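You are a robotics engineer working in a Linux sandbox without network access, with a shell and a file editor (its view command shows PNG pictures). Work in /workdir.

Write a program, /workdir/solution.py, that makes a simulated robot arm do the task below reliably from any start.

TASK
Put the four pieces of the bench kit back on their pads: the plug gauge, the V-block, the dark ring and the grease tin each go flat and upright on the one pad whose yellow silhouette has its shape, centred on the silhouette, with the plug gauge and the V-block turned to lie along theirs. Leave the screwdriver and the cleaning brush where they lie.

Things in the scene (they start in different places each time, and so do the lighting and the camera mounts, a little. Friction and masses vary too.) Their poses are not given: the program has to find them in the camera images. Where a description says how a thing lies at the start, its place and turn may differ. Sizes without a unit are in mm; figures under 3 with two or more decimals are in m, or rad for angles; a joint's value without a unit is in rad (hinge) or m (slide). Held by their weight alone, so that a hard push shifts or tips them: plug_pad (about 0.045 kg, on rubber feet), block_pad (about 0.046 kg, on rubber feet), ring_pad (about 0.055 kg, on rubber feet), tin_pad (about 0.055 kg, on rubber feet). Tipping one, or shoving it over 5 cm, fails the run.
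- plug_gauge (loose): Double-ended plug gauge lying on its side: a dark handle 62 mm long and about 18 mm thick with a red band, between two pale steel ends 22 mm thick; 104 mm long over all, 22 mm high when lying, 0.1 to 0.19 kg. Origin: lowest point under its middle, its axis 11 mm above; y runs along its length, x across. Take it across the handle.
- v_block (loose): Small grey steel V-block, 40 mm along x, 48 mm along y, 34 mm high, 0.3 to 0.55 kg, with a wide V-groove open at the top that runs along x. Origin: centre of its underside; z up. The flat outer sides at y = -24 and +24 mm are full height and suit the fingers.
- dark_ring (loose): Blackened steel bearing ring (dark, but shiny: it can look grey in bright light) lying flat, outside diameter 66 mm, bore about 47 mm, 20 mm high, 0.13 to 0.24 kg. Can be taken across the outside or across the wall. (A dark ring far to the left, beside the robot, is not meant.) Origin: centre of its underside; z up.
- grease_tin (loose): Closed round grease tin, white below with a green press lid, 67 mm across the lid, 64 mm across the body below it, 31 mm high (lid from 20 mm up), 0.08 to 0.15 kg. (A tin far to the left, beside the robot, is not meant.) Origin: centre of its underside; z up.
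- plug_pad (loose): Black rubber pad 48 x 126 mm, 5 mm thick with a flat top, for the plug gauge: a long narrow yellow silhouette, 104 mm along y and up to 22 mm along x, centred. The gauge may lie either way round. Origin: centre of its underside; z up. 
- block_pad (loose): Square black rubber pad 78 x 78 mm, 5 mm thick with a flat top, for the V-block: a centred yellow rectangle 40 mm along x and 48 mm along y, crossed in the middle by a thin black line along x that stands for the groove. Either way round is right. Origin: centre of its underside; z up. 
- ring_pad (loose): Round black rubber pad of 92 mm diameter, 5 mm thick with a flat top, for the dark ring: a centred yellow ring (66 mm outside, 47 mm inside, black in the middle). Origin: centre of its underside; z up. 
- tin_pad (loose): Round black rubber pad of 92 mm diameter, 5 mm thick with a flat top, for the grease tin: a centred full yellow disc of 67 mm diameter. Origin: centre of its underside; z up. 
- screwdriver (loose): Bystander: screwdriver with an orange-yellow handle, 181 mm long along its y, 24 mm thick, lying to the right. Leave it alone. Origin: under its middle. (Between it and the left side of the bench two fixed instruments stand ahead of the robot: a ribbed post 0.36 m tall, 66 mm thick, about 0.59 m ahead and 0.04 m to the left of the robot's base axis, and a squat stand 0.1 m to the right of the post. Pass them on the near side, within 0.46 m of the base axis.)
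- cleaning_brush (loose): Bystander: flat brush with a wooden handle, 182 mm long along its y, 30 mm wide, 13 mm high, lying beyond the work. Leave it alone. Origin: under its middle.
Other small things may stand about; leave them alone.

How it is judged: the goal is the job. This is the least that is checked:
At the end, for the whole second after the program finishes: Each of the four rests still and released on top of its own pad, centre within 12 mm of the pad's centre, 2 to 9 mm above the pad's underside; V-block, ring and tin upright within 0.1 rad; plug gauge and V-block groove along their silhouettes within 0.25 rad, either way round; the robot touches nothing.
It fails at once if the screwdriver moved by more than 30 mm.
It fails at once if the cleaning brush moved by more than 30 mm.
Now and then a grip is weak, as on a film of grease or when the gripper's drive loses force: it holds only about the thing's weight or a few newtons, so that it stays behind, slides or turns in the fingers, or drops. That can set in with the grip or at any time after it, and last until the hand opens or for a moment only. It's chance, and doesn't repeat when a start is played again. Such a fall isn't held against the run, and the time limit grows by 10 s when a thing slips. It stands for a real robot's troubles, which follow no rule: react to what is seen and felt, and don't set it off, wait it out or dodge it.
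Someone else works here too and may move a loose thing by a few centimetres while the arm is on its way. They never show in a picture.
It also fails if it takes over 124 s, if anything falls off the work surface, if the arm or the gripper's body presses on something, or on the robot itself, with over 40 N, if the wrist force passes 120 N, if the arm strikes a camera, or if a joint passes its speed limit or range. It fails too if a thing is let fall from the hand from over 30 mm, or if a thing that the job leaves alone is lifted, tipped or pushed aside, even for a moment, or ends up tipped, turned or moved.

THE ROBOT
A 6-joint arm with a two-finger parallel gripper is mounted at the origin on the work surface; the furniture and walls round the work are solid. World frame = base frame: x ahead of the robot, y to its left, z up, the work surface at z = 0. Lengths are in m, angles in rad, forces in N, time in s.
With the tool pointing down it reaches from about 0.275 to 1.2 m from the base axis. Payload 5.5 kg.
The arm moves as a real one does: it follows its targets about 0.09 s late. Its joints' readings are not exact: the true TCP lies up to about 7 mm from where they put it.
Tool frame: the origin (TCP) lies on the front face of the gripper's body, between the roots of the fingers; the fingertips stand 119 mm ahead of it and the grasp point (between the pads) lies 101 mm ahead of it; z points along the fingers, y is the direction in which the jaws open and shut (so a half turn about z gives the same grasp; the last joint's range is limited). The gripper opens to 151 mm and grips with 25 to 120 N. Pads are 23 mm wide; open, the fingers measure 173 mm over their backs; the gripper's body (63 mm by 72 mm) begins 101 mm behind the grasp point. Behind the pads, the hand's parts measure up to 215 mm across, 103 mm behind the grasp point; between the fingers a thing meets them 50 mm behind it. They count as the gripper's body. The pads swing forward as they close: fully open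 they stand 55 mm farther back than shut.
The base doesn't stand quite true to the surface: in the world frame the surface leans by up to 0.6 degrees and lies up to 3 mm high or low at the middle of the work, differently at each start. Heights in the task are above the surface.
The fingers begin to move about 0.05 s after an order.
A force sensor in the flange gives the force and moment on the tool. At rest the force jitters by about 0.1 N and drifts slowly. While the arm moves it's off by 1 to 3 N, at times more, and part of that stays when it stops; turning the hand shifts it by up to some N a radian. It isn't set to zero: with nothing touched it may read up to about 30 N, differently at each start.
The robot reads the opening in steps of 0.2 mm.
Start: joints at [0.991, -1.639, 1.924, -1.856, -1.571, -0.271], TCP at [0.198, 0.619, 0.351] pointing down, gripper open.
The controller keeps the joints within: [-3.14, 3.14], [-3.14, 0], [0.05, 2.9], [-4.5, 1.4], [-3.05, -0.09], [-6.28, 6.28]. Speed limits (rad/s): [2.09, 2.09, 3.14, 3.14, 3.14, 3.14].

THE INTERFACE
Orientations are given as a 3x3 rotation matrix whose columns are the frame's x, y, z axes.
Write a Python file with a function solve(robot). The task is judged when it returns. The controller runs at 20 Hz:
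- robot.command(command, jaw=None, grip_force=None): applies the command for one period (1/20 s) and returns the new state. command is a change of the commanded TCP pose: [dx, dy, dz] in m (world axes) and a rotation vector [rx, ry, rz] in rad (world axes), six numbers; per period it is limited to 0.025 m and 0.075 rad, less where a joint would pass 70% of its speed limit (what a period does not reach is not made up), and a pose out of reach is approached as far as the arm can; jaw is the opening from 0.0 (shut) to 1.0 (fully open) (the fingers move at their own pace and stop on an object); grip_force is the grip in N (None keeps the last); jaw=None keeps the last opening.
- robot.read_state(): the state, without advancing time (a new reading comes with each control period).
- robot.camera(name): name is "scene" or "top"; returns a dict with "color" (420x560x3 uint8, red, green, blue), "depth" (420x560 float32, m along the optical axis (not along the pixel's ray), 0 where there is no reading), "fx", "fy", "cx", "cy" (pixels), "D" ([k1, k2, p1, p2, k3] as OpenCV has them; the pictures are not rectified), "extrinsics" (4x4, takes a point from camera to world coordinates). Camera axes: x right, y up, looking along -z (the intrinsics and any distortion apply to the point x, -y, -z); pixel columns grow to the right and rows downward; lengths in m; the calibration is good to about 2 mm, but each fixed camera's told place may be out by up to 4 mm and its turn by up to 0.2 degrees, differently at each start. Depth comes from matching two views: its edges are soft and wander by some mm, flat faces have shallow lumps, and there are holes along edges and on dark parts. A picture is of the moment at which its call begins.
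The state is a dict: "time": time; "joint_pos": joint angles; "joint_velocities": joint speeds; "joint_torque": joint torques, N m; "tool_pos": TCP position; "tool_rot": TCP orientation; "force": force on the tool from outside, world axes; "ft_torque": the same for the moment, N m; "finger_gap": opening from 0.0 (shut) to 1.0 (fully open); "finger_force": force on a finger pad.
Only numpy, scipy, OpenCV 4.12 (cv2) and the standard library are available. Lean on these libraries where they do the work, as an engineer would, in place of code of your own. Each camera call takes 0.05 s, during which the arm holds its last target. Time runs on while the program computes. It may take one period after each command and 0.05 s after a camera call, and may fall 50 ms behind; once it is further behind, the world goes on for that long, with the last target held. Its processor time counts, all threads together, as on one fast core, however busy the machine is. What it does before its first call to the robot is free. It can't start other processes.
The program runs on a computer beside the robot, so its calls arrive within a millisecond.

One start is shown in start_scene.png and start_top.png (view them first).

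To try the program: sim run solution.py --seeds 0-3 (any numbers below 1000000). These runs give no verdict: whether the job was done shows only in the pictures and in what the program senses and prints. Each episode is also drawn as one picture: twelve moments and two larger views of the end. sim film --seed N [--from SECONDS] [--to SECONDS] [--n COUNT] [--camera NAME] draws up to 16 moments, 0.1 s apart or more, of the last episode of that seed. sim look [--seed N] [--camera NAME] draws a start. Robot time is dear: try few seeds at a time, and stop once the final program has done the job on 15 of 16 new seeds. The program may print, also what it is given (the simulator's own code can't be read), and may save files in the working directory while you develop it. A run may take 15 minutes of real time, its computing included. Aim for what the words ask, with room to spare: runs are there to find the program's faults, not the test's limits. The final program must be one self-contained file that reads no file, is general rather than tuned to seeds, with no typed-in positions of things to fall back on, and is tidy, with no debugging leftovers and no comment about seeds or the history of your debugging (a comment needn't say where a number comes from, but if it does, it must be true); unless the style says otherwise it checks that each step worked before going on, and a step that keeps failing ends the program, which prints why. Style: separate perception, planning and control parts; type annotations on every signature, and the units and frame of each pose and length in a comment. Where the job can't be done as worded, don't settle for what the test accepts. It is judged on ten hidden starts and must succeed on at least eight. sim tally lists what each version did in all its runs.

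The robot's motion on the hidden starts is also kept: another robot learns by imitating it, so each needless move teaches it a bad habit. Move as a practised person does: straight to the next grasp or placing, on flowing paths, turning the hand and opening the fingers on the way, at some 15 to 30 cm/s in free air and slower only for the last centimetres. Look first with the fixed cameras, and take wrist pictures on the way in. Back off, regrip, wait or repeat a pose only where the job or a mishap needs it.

View /workdir/start_scene.png

View /workdir/start_top.png

```bash
cd /workdir; ls -la; sim --help; nproc; python3 -V; python3 -c "import matplotlib"
```

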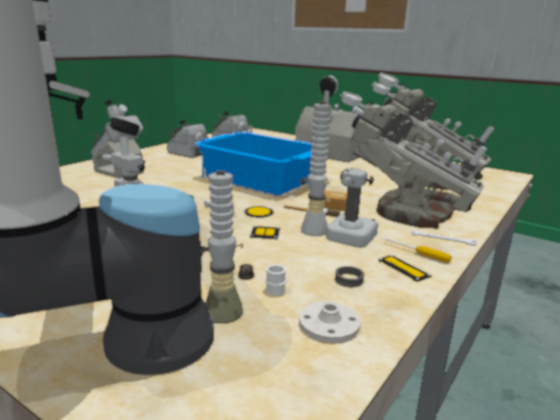

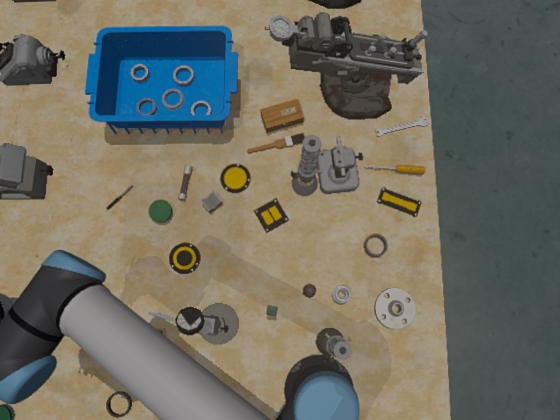

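```text
total 564
drwxr-xr-x  3 agent agent   4096 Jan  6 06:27 .
drwxr-xr-x 23 root  root    4096 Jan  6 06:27 ..
drwxr-xr-x  2 agent agent   4096 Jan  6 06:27 pics
-rw-r--r--  1 agent agent 254963 Jan  1  1970 start_scene.png
-rw-r--r--  1 agent agent 305327 Jan  1  1970 start_top.png
usage: sim [-h] {run,look,film,tally} ...

positional arguments:
  {run,look,film,tally}

options:
  -h, --help            show this help message and exit
4
Python 3.13.15
Traceback (most recent call last):
  File "<string>", line 1, in <module>
    import matplotlib
ModuleNotFoundError: No module named 'matplotlib'
```

```bash
cd /workdir; sim run --help; sim look --help; sim film --help; ls pics
cat > cap.py <<'E'
import numpy as np, pickle, time, os
def solve(robot):
    s=robot.read_state(); print(s)
    d={'s':s,'top':[robot.camera('top') for _ in range(3)],'scene':[robot.camera('scene') for _ in range(2)]}
    for k in('top','scene'):
        print({a:b for a,b in d[k][0].items() if a not in('color','depth')})
    os.makedirs('cap',exist_ok=True)
    pickle.dump(d,open('cap/%d.pkl'%time.time_ns(),'wb'))
E
sim run cap.py --seeds 0-3; ls cap pics
```

```text
usage: sim run [-h] [--seeds SEEDS] [--film] program

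positional arguments:
  program

options:
  -h, --help     show this help message and exit
  --seeds SEEDS
  --film
usage: sim look [-h] [--seed SEED] [--camera CAMERA]

options:
  -h, --help       show this help message and exit
  --seed SEED
  --camera CAMERA
usage: sim film [-h] [--seed SEED] [--from START] [--to STOP] [--n N]
                [--camera CAMERA]

options:
  -h, --help       show this help message and exit
  --seed SEED
  --from START
  --to STOP
  --n N
  --camera CAMERA
seed 0: ran (1.55 s)
  peaks (forces smoothed over 0.04 s; joint_speed as a share of its limit): {'wrist_N': 0.03, 'joint_speed': 0.0}
  printed:
    {'time': 0.0, 'joint_pos': array([ 0.99099704, -1.63870138,  1.92420519, -1.85629891, -1.57080025,
           -0.27100756]), 'joint_velocities': array([ 4.39541136e-04, -1.79993210e-04,  1.10815639e-04, -9.97870649e-04,
            7.41699388e-04,  8.92803279e-05]), 'joint_torque': array([ 4.01591380e-02, -4.06977898e+01, -4.70183746e+01, -4.51616874e+00,
           -1.93362497e-02,  1.17318456e-02]), 'tool_pos': array([0.19755497, 0.61926483, 0.35070814]), 'tool_rot': array([[ 3.03907737e-01,  9.52701468e-01,  2.60980859e-06],
           [ 9.52701468e-01, -3.03907737e-01, -3.17935833e-06],
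           [-2.23583833e-06,  3.45260007e-06, -1.00000000e+00]]), 'force': array([  8.97085704,  17.0581494 , -28.56067215]), 'ft_torque': array([ 0.43656035, -0.53991492, -0.1846348 ]), 'finger_force': 0.0, 'finger_gap': 1.0006233421750663}
    {'fx': 466.8851050824617, 'fy': 466.8851050824617, 'cx': 279.12182875212324, 'cy': 210.9007989385411, 'D': array([-0.06044494,  0.        ,  0.        ,  0.        ,  0.        ]), 'extrinsics': array([[-0.00307366,  0.97872278, -0.20516403,  0.25004052],
           [-0.99998577, -0.00390304, -0.00363798,  0.12180144],
           [-0.00436134,  0.20514993,  0.97872084,  1.3254999 ],
           [ 0.        ,  0.        ,  0.        ,  1.        ]])}
    {'fx': 463.5451520660239, 'fy': 463.5451520660239, 'cx': 276.11451526236436, 'cy': 218.1372343105237, 'D': array([0.04087501, 0.        , 0.        , 0.        , 0.        ]), 'extrinsics': array([[ 0.54831136,  0.33548687, -0.76603081, -0.4675015 ],
           [-0.83559582,  0.18289686, -0.51800421, -0.55552242],
           [-0.03367898,  0.92411974,  0.38061585,  0.51532661],
           [ 0.        ,  0.        ,  0.        ,  1.        ]])}
seed 1: ran (1.55 s)
  peaks (forces smoothed over 0.04 s; joint_speed as a share of its limit): {'wrist_N': 0.03, 'joint_speed': 0.0}
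  printed:
    {'time': 0.0, 'joint_pos': array([ 0.99100063, -1.63869819,  1.92420049, -1.85630234, -1.57079912,
           -0.27099801]), 'joint_velocities': array([-0.00025036,  0.00015319, -0.00075015,  0.00022876,  0.00080481,
            0.00065174]), 'joint_torque': array([-4.20771402e-01, -3.99420607e+01, -4.71551593e+01, -4.54238388e+00,
            2.34738596e-03,  2.71687177e-02]), 'tool_pos': array([0.19755444, 0.61926872, 0.35070969]), 'tool_rot': array([[ 3.03913405e-01,  9.52699660e-01,  4.36660712e-06],
           [ 9.52699660e-01, -3.03913405e-01,  1.57382150e-06],
           [ 2.82644964e-06,  3.68175967e-06, -1.00000000e+00]]), 'force': array([  2.48945111, -16.39310546,  -7.36829206]), 'ft_torque': array([-0.18063493,  0.0606379 , -0.18567967]), 'finger_force': 0.0, 'finger_gap': 1.0006233421750663}
    {'fx': 466.8851050824617, 'fy': 466.8851050824617, 'cx': 279.12182875212324, 'cy': 210.9007989385411, 'D': array([-0.06044494,  0.        ,  0.        ,  0.        ,  0.        ]), 'extrinsics': array([[-0.01903807,  0.98474185, -0.17297699,  0.26299722],
           [-0.99980455, -0.01782847,  0.00854396,  0.11845654],
           [ 0.00532968,  0.17310584,  0.98488881,  1.3217607 ],
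           [ 0.        ,  0.        ,  0.        ,  1.        ]])}
    {'fx': 463.5451520660239, 'fy': 463.5451520660239, 'cx': 276.11451526236436, 'cy': 218.1372343105237, 'D': array([0.04087501, 0.        , 0.        , 0.        , 0.        ]), 'extrinsics': array([[ 0.55536618,  0.32775792, -0.76429258, -0.4479384 ],
           [-0.83157002,  0.21033491, -0.51405305, -0.53455657],
           [-0.00772755,  0.92105047,  0.38936655,  0.52894045],
           [ 0.        ,  0.        ,  0.        ,  1.        ]])}
seed 2: ran (1.55 s)
  peaks (forces smoothed over 0.04 s; joint_speed as a share of its limit): {'wrist_N': 0.04, 'joint_speed': 0.0}
  printed:
    {'time': 0.0, 'joint_pos': array([ 0.99100538, -1.63869806,  1.92420257, -1.85629931, -1.57080298,
           -0.27099535]), 'joint_velocities': array([-0.00044338, -0.0004893 ,  0.00165926, -0.00061906,  0.0012882 ,
           -0.00042379]), 'joint_torque': array([ 1.50106052e-01, -4.09444599e+01, -4.69839503e+01, -4.50989239e+00,
           -1.38913441e-02, -2.11087793e-02]), 'tool_pos': array([0.19755145, 0.6192676 , 0.35070786]), 'tool_rot': array([[ 3.03911424e-01,  9.52700292e-01,  4.73201366e-06],
           [ 9.52700292e-01, -3.03911424e-01, -4.91989075e-06],
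           [-3.24906834e-06,  6.00340180e-06, -1.00000000e+00]]), 'force': array([ -0.67237137,  -6.13902747, -24.54487916]), 'ft_torque': array([ 0.19757981,  0.34130211, -0.08979661]), 'finger_force': 0.0, 'finger_gap': 1.0006233421750663}
    {'fx': 466.8851050824617, 'fy': 466.8851050824617, 'cx': 279.12182875212324, 'cy': 210.9007989385411, 'D': array([-0.06044494,  0.        ,  0.        ,  0.        ,  0.        ]), 'extrinsics': array([[-0.02856625,  0.97915297, -0.20110552,  0.23421141],
           [-0.99947828, -0.03101233, -0.00902248,  0.10182719],
           [-0.01507114,  0.20074286,  0.97952803,  1.34532732],
           [ 0.        ,  0.        ,  0.        ,  1.        ]])}
    {'fx': 463.5451520660239, 'fy': 463.5451520660239, 'cx': 276.11451526236436, 'cy': 218.1372343105237, 'D': array([0.04087501, 0.        , 0.        , 0.        , 0.        ]), 'extrinsics': array([[ 0.55667209,  0.31960446, -0.76679148, -0.47253567],
           [-0.83073165,  0.21299256, -0.5143142 , -0.55818496],
           [-0.00105623,  0.92330231,  0.38407256,  0.5197986 ],
           [ 0.        ,  0.        ,  0.        ,  1.        ]])}
seed 3: ran (1.55 s)
  peaks (forces smoothed over 0.04 s; joint_speed as a share of its limit): {'wrist_N': 0.03, 'joint_speed': 0.0}
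  printed:
    {'time': 0.0, 'joint_pos': array([ 0.99100183, -1.6386987 ,  1.9241993 , -1.85629988, -1.57079439,
           -0.27100003]), 'joint_velocities': array([-4.16401452e-04,  4.48427722e-04,  6.36152335e-05,  8.72241161e-04,
           -5.74815529e-04, -4.08961847e-04]), 'joint_torque': array([ 5.33301814e-01, -4.10799375e+01, -4.69720425e+01, -4.47271600e+00,
            2.85322376e-02, -3.97249408e-03]), 'tool_pos': array([0.19755245, 0.61926947, 0.35071051]), 'tool_rot': array([[ 3.03910342e-01,  9.52700637e-01,  3.16363625e-09],
           [ 9.52700637e-01, -3.03910342e-01,  3.53569872e-06],
           [ 3.36942388e-06, -1.07152141e-06, -1.00000000e+00]]), 'force': array([8.09139154, 0.07014521, 0.95619033]), 'ft_torque': array([ 0.00235422, -0.10703387, -0.05286057]), 'finger_force': 0.0, 'finger_gap': 1.0006233421750663}
    {'fx': 466.8851050824617, 'fy': 466.8851050824617, 'cx': 279.12182875212324, 'cy': 210.9007989385411, 'D': array([-0.06044494,  0.        ,  0.        ,  0.        ,  0.        ]), 'extrinsics': array([[-0.01228628,  0.98016279, -0.1978129 ,  0.23876782],
           [-0.99988154, -0.01387711, -0.00665781,  0.10675878],
           [-0.00927081,  0.19770767,  0.98021718,  1.33678231],
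           [ 0.        ,  0.        ,  0.        ,  1.        ]])}
    {'fx': 463.5451520660239, 'fy': 463.5451520660239, 'cx': 276.11451526236436, 'cy': 218.1372343105237, 'D': array([0.04087501, 0.        , 0.        , 0.        , 0.        ]), 'extrinsics': array([[ 0.57640832,  0.29054533, -0.76376492, -0.46790529],
           [-0.81669175,  0.23652466, -0.52637503, -0.54483777],
           [ 0.02771343,  0.92716746,  0.37362076,  0.51693866],
           [ 0.        ,  0.        ,  0.        ,  1.        ]])}
4 run
cap:
1799216852390474484.pkl
1799216852405902925.pkl
1799216852456857381.pkl
1799216852508828298.pkl

pics:
```

```bash
cd /workdir; cat > v.py <<'E'
import pickle,glob,cv2,numpy as np
fs=sorted(glob.glob('cap/*.pkl'))
ims=[];sc=[]
for f in fs[:4]:
    d=pickle.load(open(f,'rb'))
    ims.append(cv2.resize(d['top'][0]['color'][...,::-1],None,fx=1.6,fy=1.6,interpolation=cv2.INTER_CUBIC))
    sc.append(cv2.resize(d['scene'][0]['color'][...,::-1],None,fx=1.6,fy=1.6,interpolation=cv2.INTER_CUBIC))
cv2.imwrite('a.png',np.vstack([np.hstack(ims[:2]),np.hstack(ims[2:])]))
cv2.imwrite('b.png',np.vstack([np.hstack(sc[:2]),np.hstack(sc[2:])]))
E
python3 v.py; sim tally; ls -R . | head -30
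```

View /workdir/a.png

View /workdir/b.png

```text
version 1, cap.py: 4 runs, on seeds 0-3; peak wrist force 0 N, highest fall 0 mm, largest shift of a thing to be left alone 0 mm
The program as it stands hasn't run.
.:
a.png
b.png
cap
cap.py
pics
start_scene.png
start_top.png
v.py

./cap:
1799216852390474484.pkl
1799216852405902925.pkl
1799216852456857381.pkl
1799216852508828298.pkl

./pics:
```

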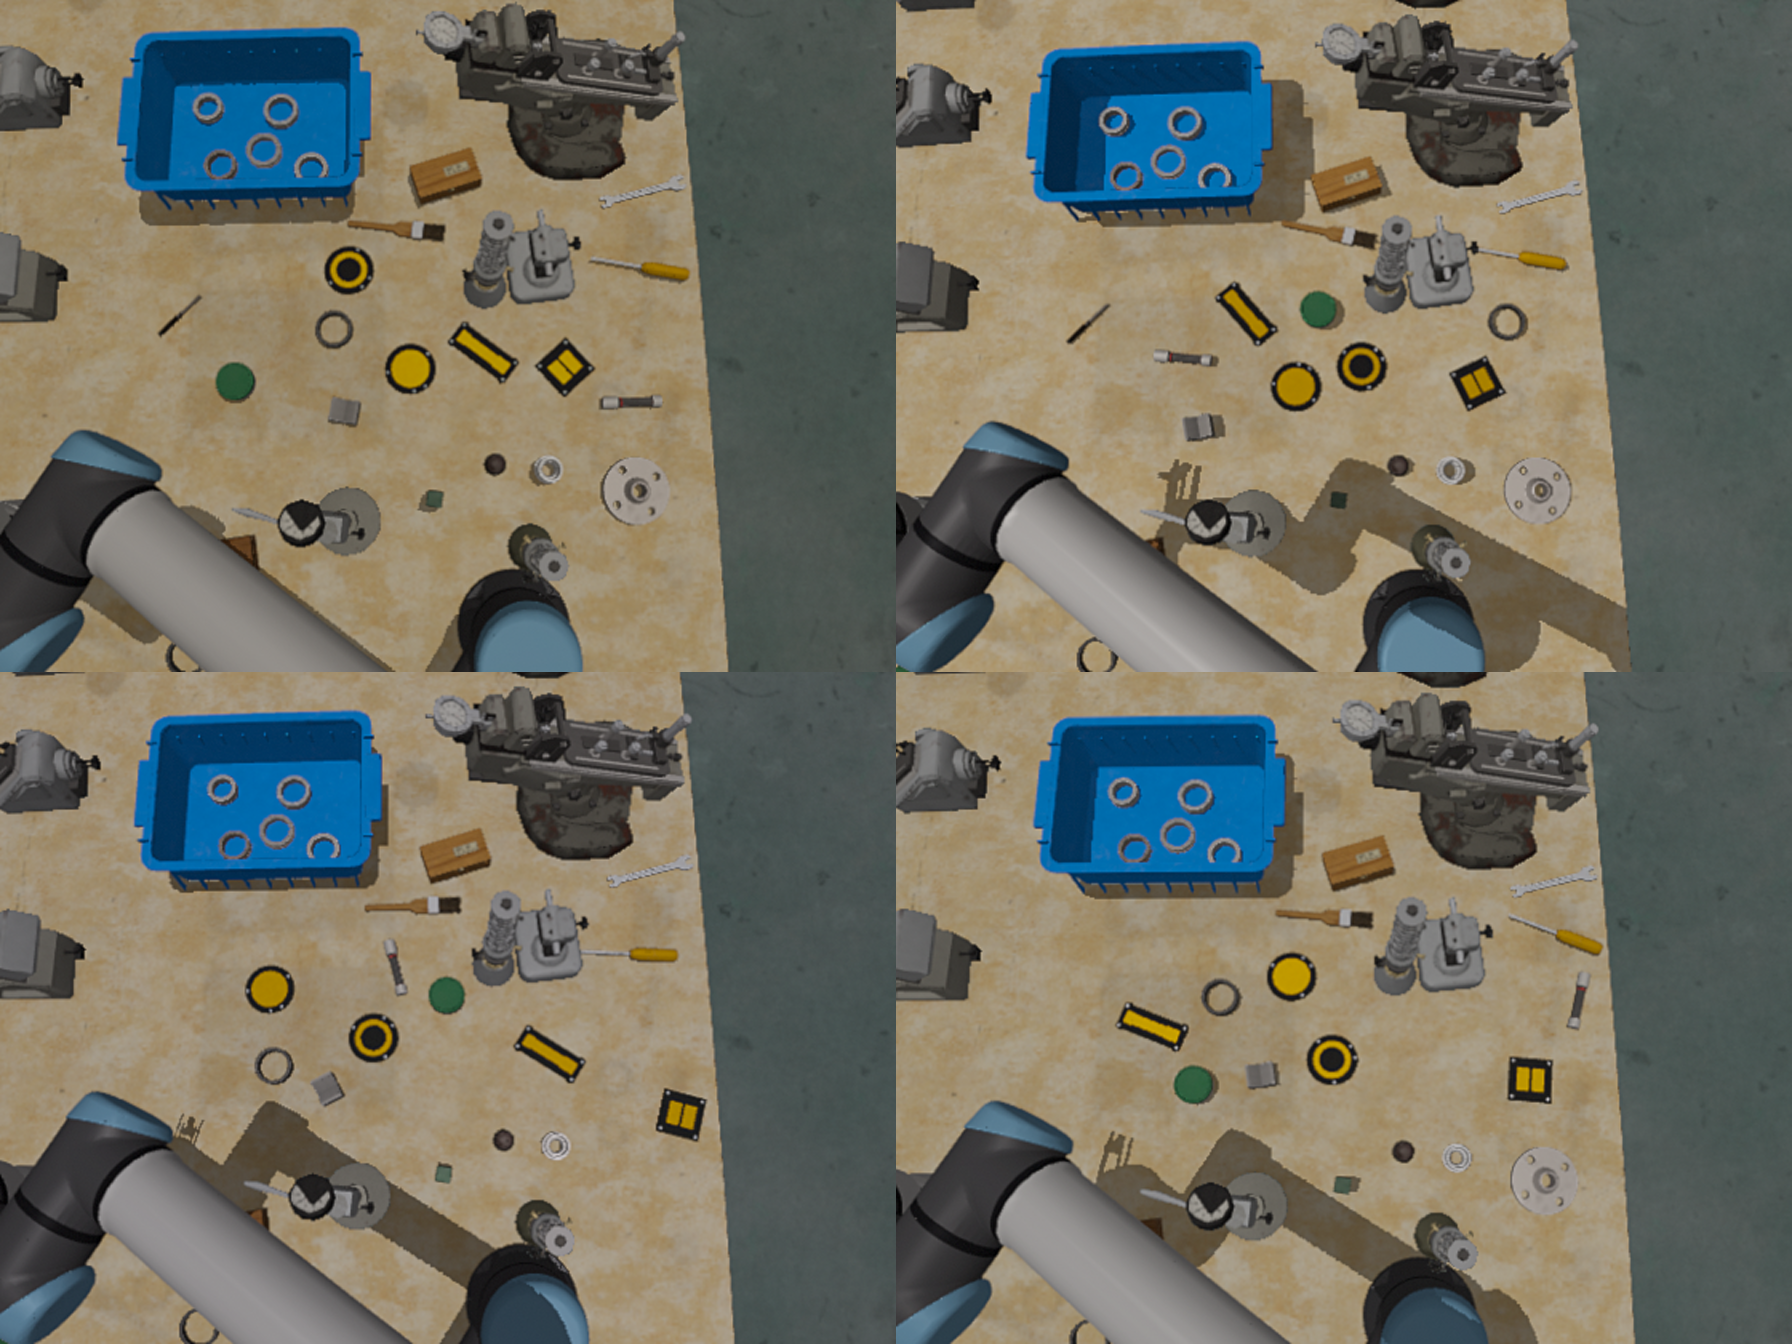

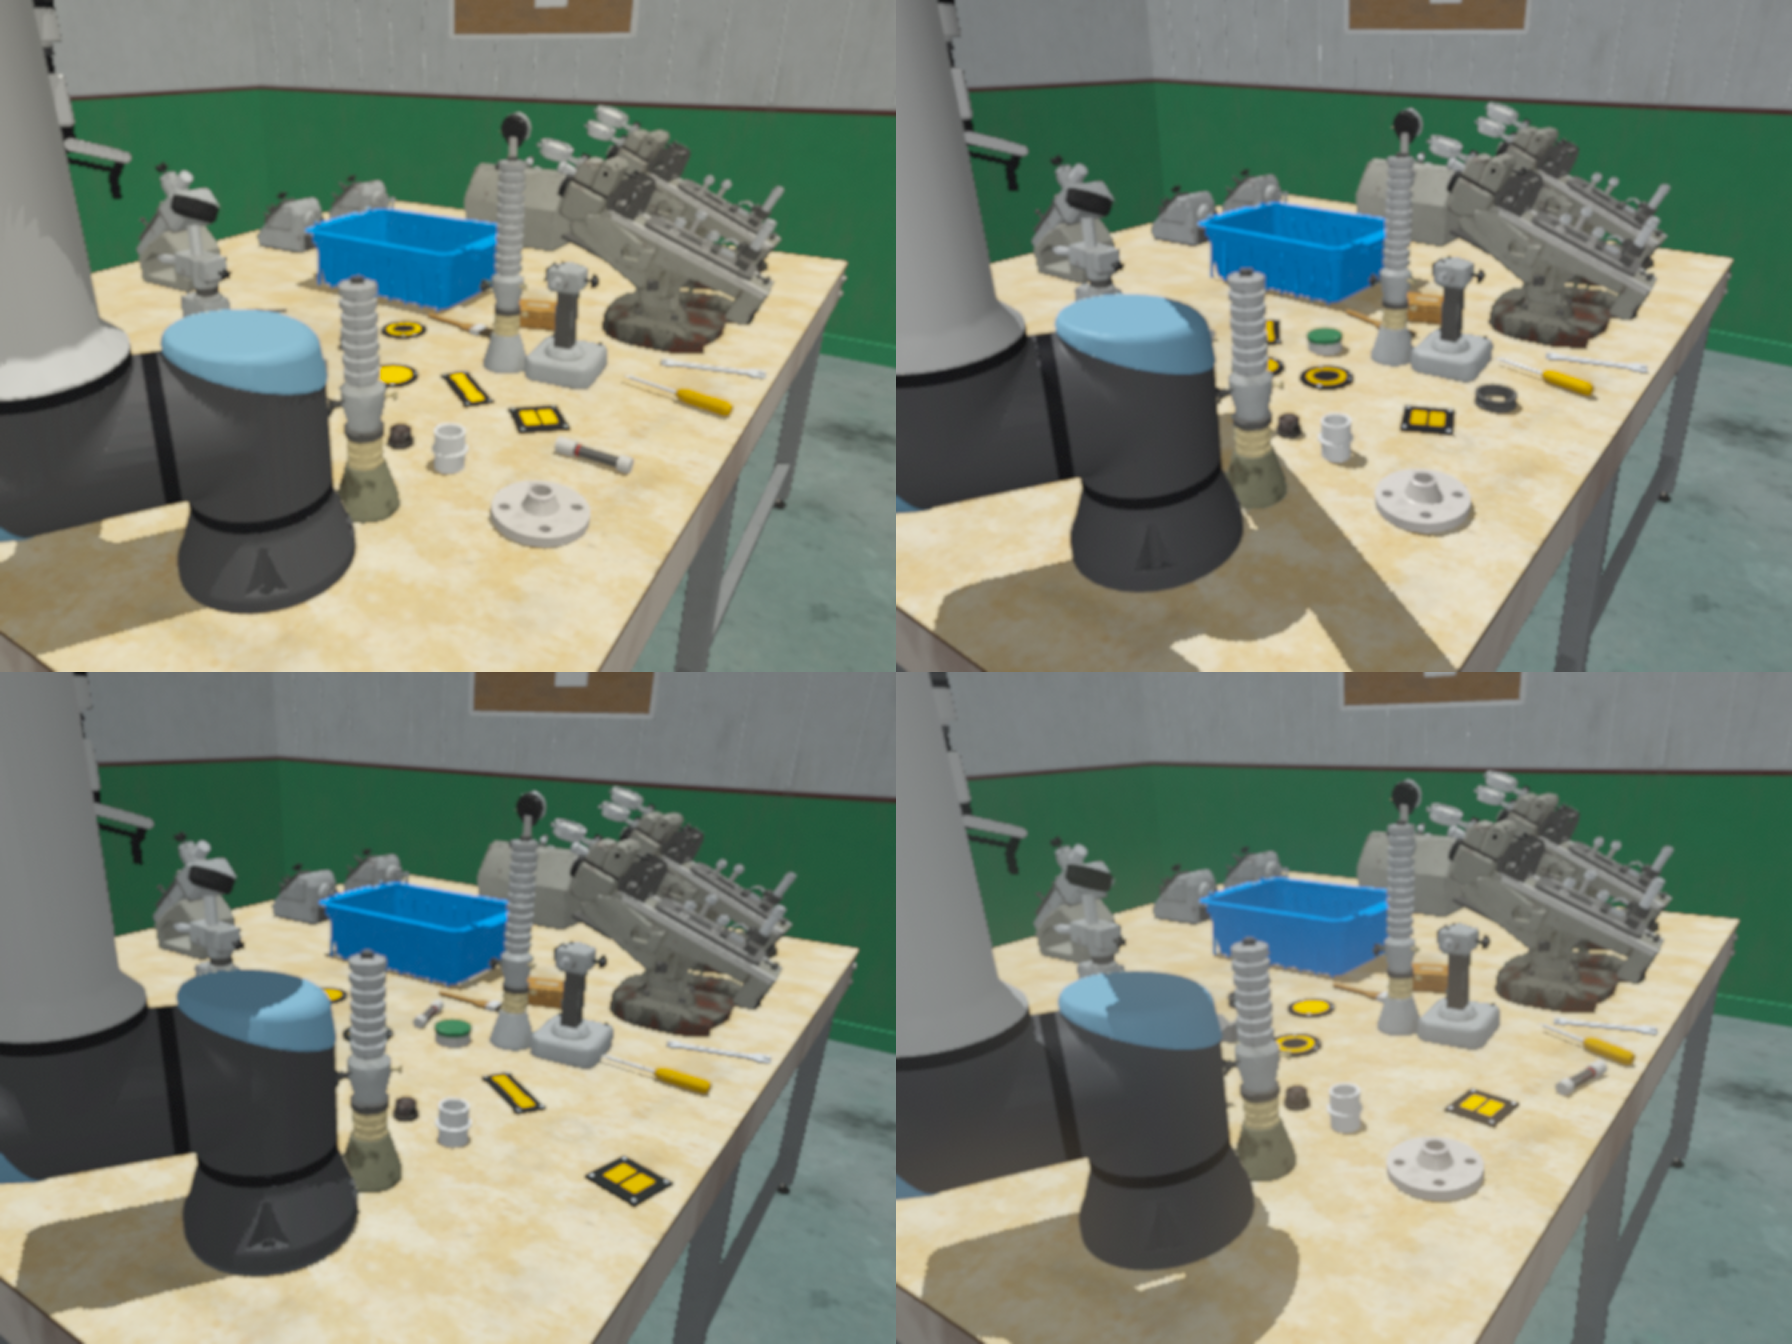

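```bash
cd /workdir; sim run cap.py --seeds 4-15 | grep seed; cat > v.py <<'E'
import pickle,glob,cv2,numpy as np,sys
fs=sorted(glob.glob('cap/*.pkl'))
def cloud(c):
    K=np.array([[c['fx'],0,c['cx']],[0,c['fy'],c['cy']],[0,0,1]])
    u,v=np.meshgrid(np.arange(560.),np.arange(420.))
    n=cv2.undistortPoints(np.stack([u,v],-1).reshape(-1,1,2),K,c['D']).reshape(420,560,2)
    d=c['depth'];P=np.stack([n[...,0]*d,-n[...,1]*d,-d],-1)
    return P@c['extrinsics'][:3,:3].T+c['extrinsics'][:3,3]
if __name__=='__main__':
  rows=[]
  for f in fs[:3]:
    d=pickle.load(open(f,'rb'));c=d['top'][0]
    P=cloud(c);z=P[...,2]
    h=cv2.applyColorMap(np.clip((z+.01)/.06*255,0,255).astype(np.uint8),cv2.COLORMAP_TURBO);h[c['depth']==0]=0
    sl=np.s_[130:300,110:450]
    rows.append(np.hstack([cv2.resize(x[sl],None,fx=3,fy=3,interpolation=cv2.INTER_NEAREST) for x in(c['color'][...,::-1],h)]))
    z2=cloud(d['top'][1])[...,2]; print(np.std((z-z2)[230:260,20:100]),np.std(z[230:260,20:100]), np.std(c['color'].astype(float)-d['top'][1]['color']))
  cv2.imwrite('a.png',np.vstack(rows))
E
python3 v.py
```

View /workdir/a.png

```text
seed 4: ran (1.55 s)
seed 5: ran (1.55 s)
seed 6: ran (1.55 s)
seed 7: ran (1.55 s)
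seed 8: ran (1.55 s)
seed 9: ran (1.55 s)
seed 10: ran (1.55 s)
seed 11: ran (1.55 s)
seed 12: ran (1.55 s)
seed 13: ran (1.55 s)
seed 14: ran (1.55 s)
seed 15: ran (1.55 s)
0.1145371821826695 0.07618545401600116 0.8021627239276395
0.10930885365083141 0.07722040853506856 0.7922132325884059
0.14314973657806437 0.14455808187203129 0.7935116214110753
```

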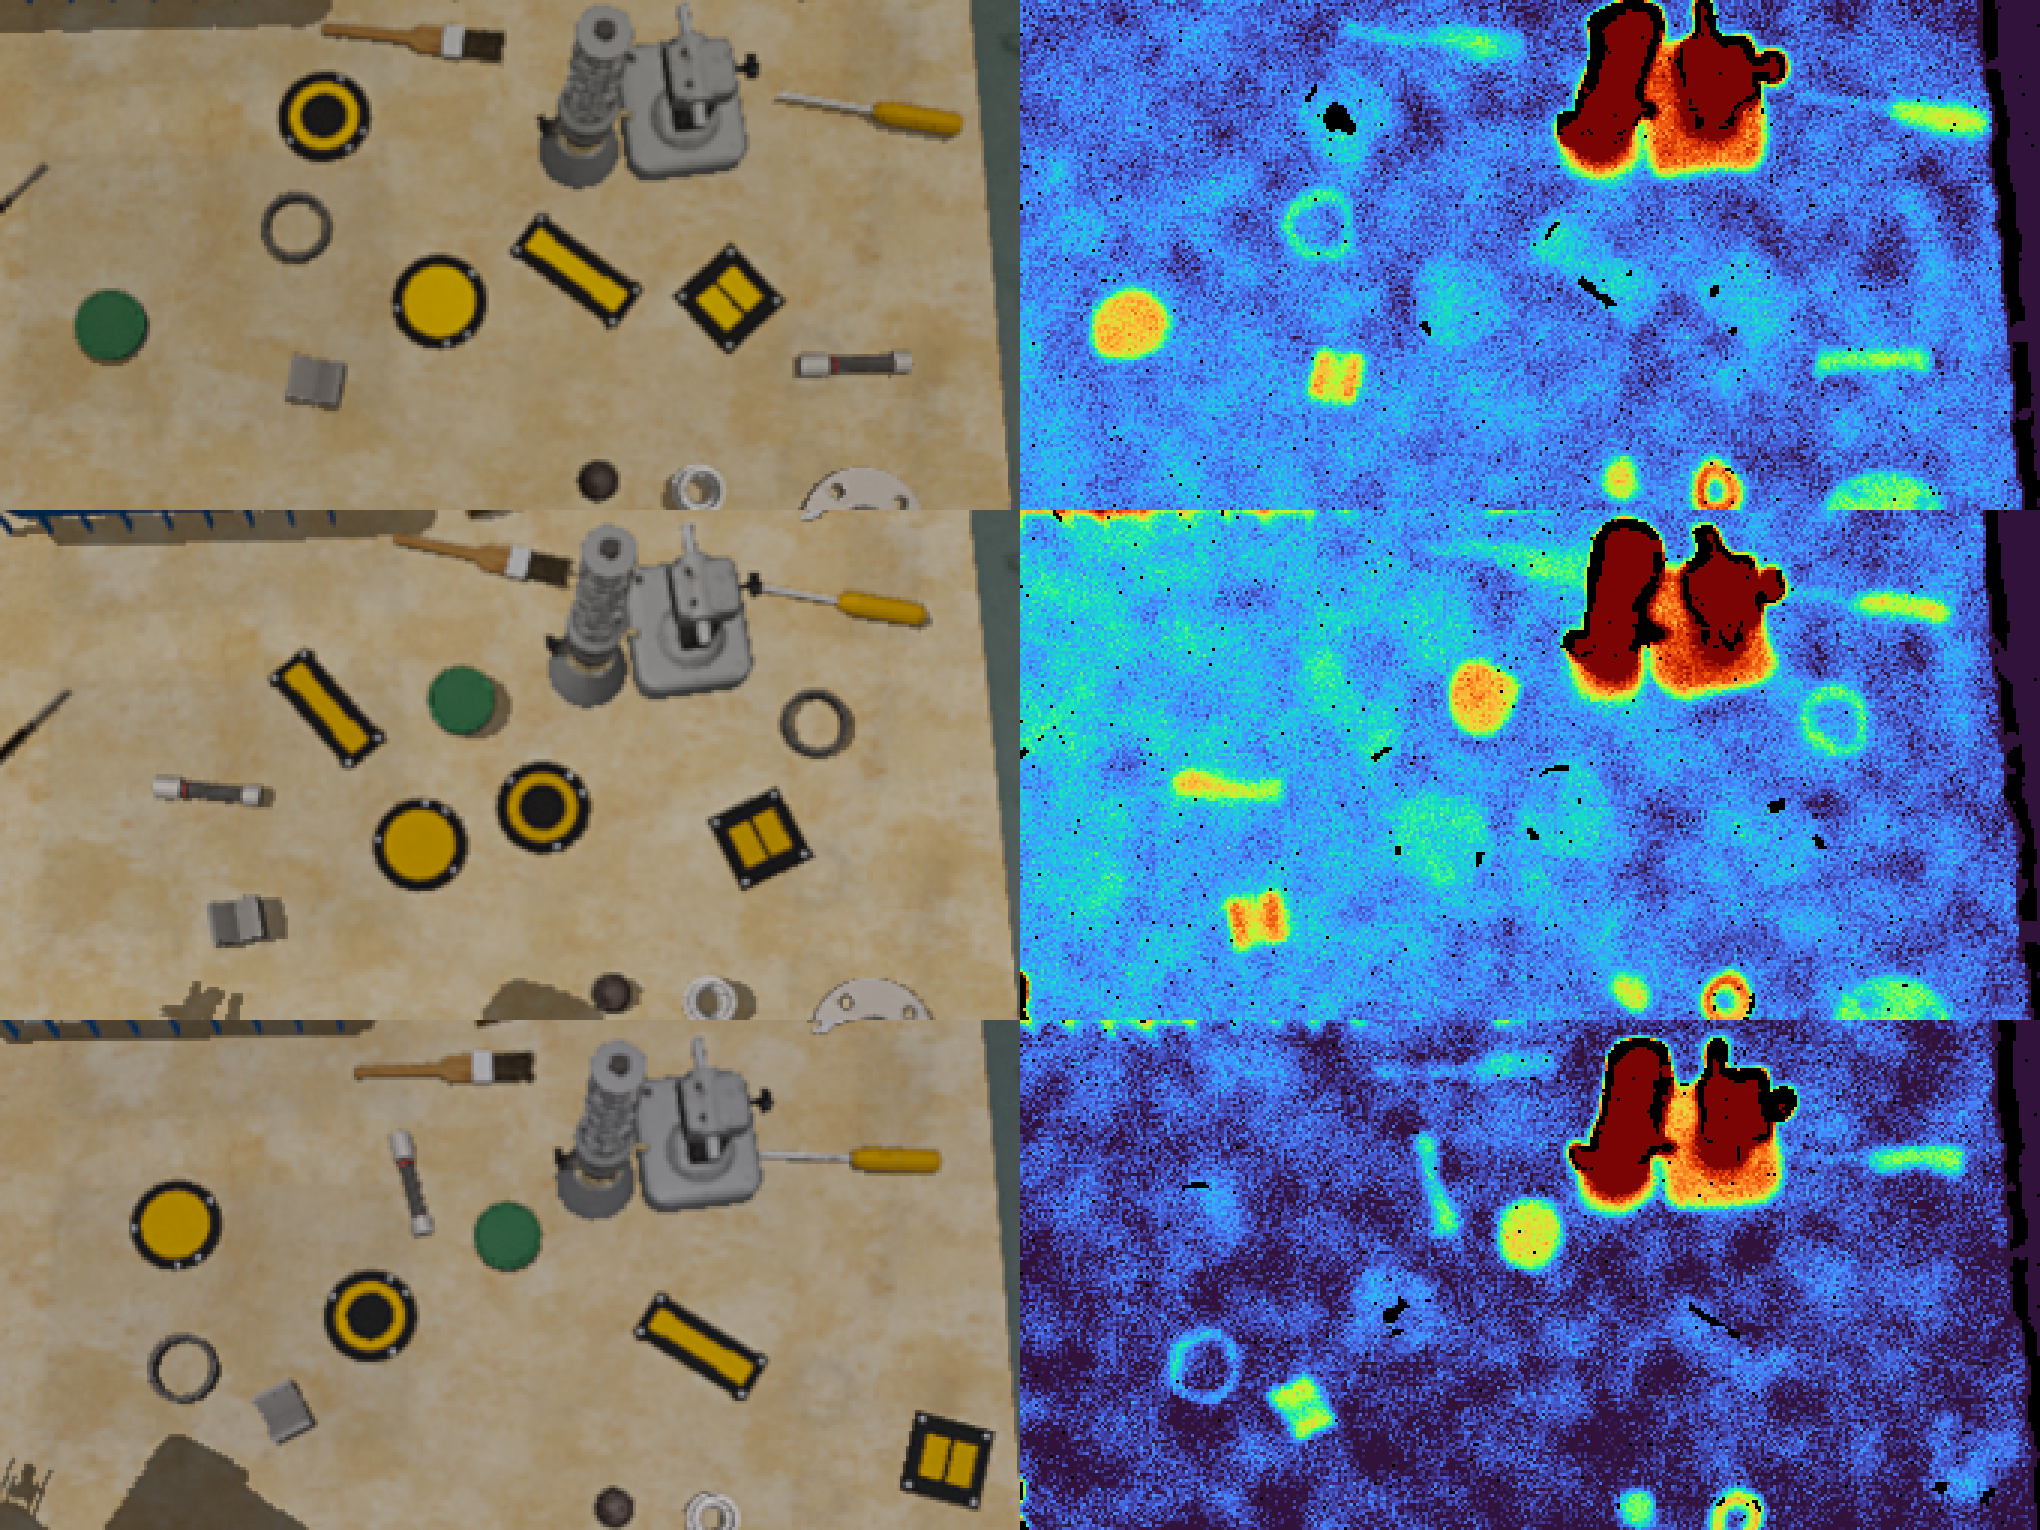

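```bash
cd /workdir; cat > v2.py <<'E'
from v import *
def ortho(c,z=0.005,x0=.2,x1=.8,y0=-.35,y1=.75,res=.002):
    X,Y=np.meshgrid(np.arange(x1,x0,-res),np.arange(y1,y0,-res),indexing='ij')
    P=np.stack([X,Y,X*0+z],-1);E=c['extrinsics'];Q=(P-E[:3,3])@E[:3,:3]
    a=Q[...,0]/-Q[...,2];b=Q[...,1]/Q[...,2];k=1+c['D'][0]*(a*a+b*b)
    return cv2.remap(c['color'][...,::-1].copy(),(a*k*c['fx']+c['cx']).astype('f'),(b*k*c['fy']+c['cy']).astype('f'),cv2.INTER_CUBIC)
ims=[]
for f in fs[:16]:
    d=pickle.load(open(f,'rb'));o=ortho(d['top'][0])
    for x in np.arange(.2,.8,.1):
        for y in np.arange(-.3,.75,.1): cv2.circle(o,(int((.75-y)/.002),int((.8-x)/.002)),1,(0,0,255),-1)
    ims.append(o)
cv2.imwrite('a.png',np.vstack([np.hstack(ims[i:i+4]) for i in range(0,16,4)]))
H=np.zeros((400,500))
for cam in('top','scene'):
  for f in fs[:4]:
    c=pickle.load(open(f,'rb'))[cam][0];P=cloud(c)[c['depth']>0]
    i=((1.0-P[:,0])/.003).astype(int);j=((1.0-P[:,1])/.003).astype(int);m=(i>=0)&(i<400)&(j>=0)&(j<500)
    np.maximum.at(H,(i[m],j[m]),P[m,2])
h=cv2.resize(cv2.applyColorMap(np.clip(H/.5*255,0,255).astype(np.uint8),cv2.COLORMAP_TURBO),None,fx=3,fy=3,interpolation=0)
for x in np.arange(-.1,1,.1):
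    for y in np.arange(-.4,1,.1):
        p=(int((1-y)*1000),int((1-x)*1000));cv2.circle(h,p,2,(255,255,255),-1);cv2.putText(h,'%.1f,%.1f'%(x,y),p,0,.35,(255,255,255))
cv2.imwrite('b.png',h)
for n,(x,y,r) in dict(post=(.59,.04,.05),stand=(.6,-.06,.05),near=(.12,0,.05),ind=(.19,.3,.1)).items():
    print(n,H[int((1-x-r)/.003):int((1-x+r)/.003),int((1-y-r)/.003):int((1-y+r)/.003)].max())
E
python3 v2.py
```

View /workdir/a.png

View /workdir/b.png

```text
post 0.35975320130241517
stand 0.19447998050110815
near 0.29488615708068333
ind 0.7564802185805671
```

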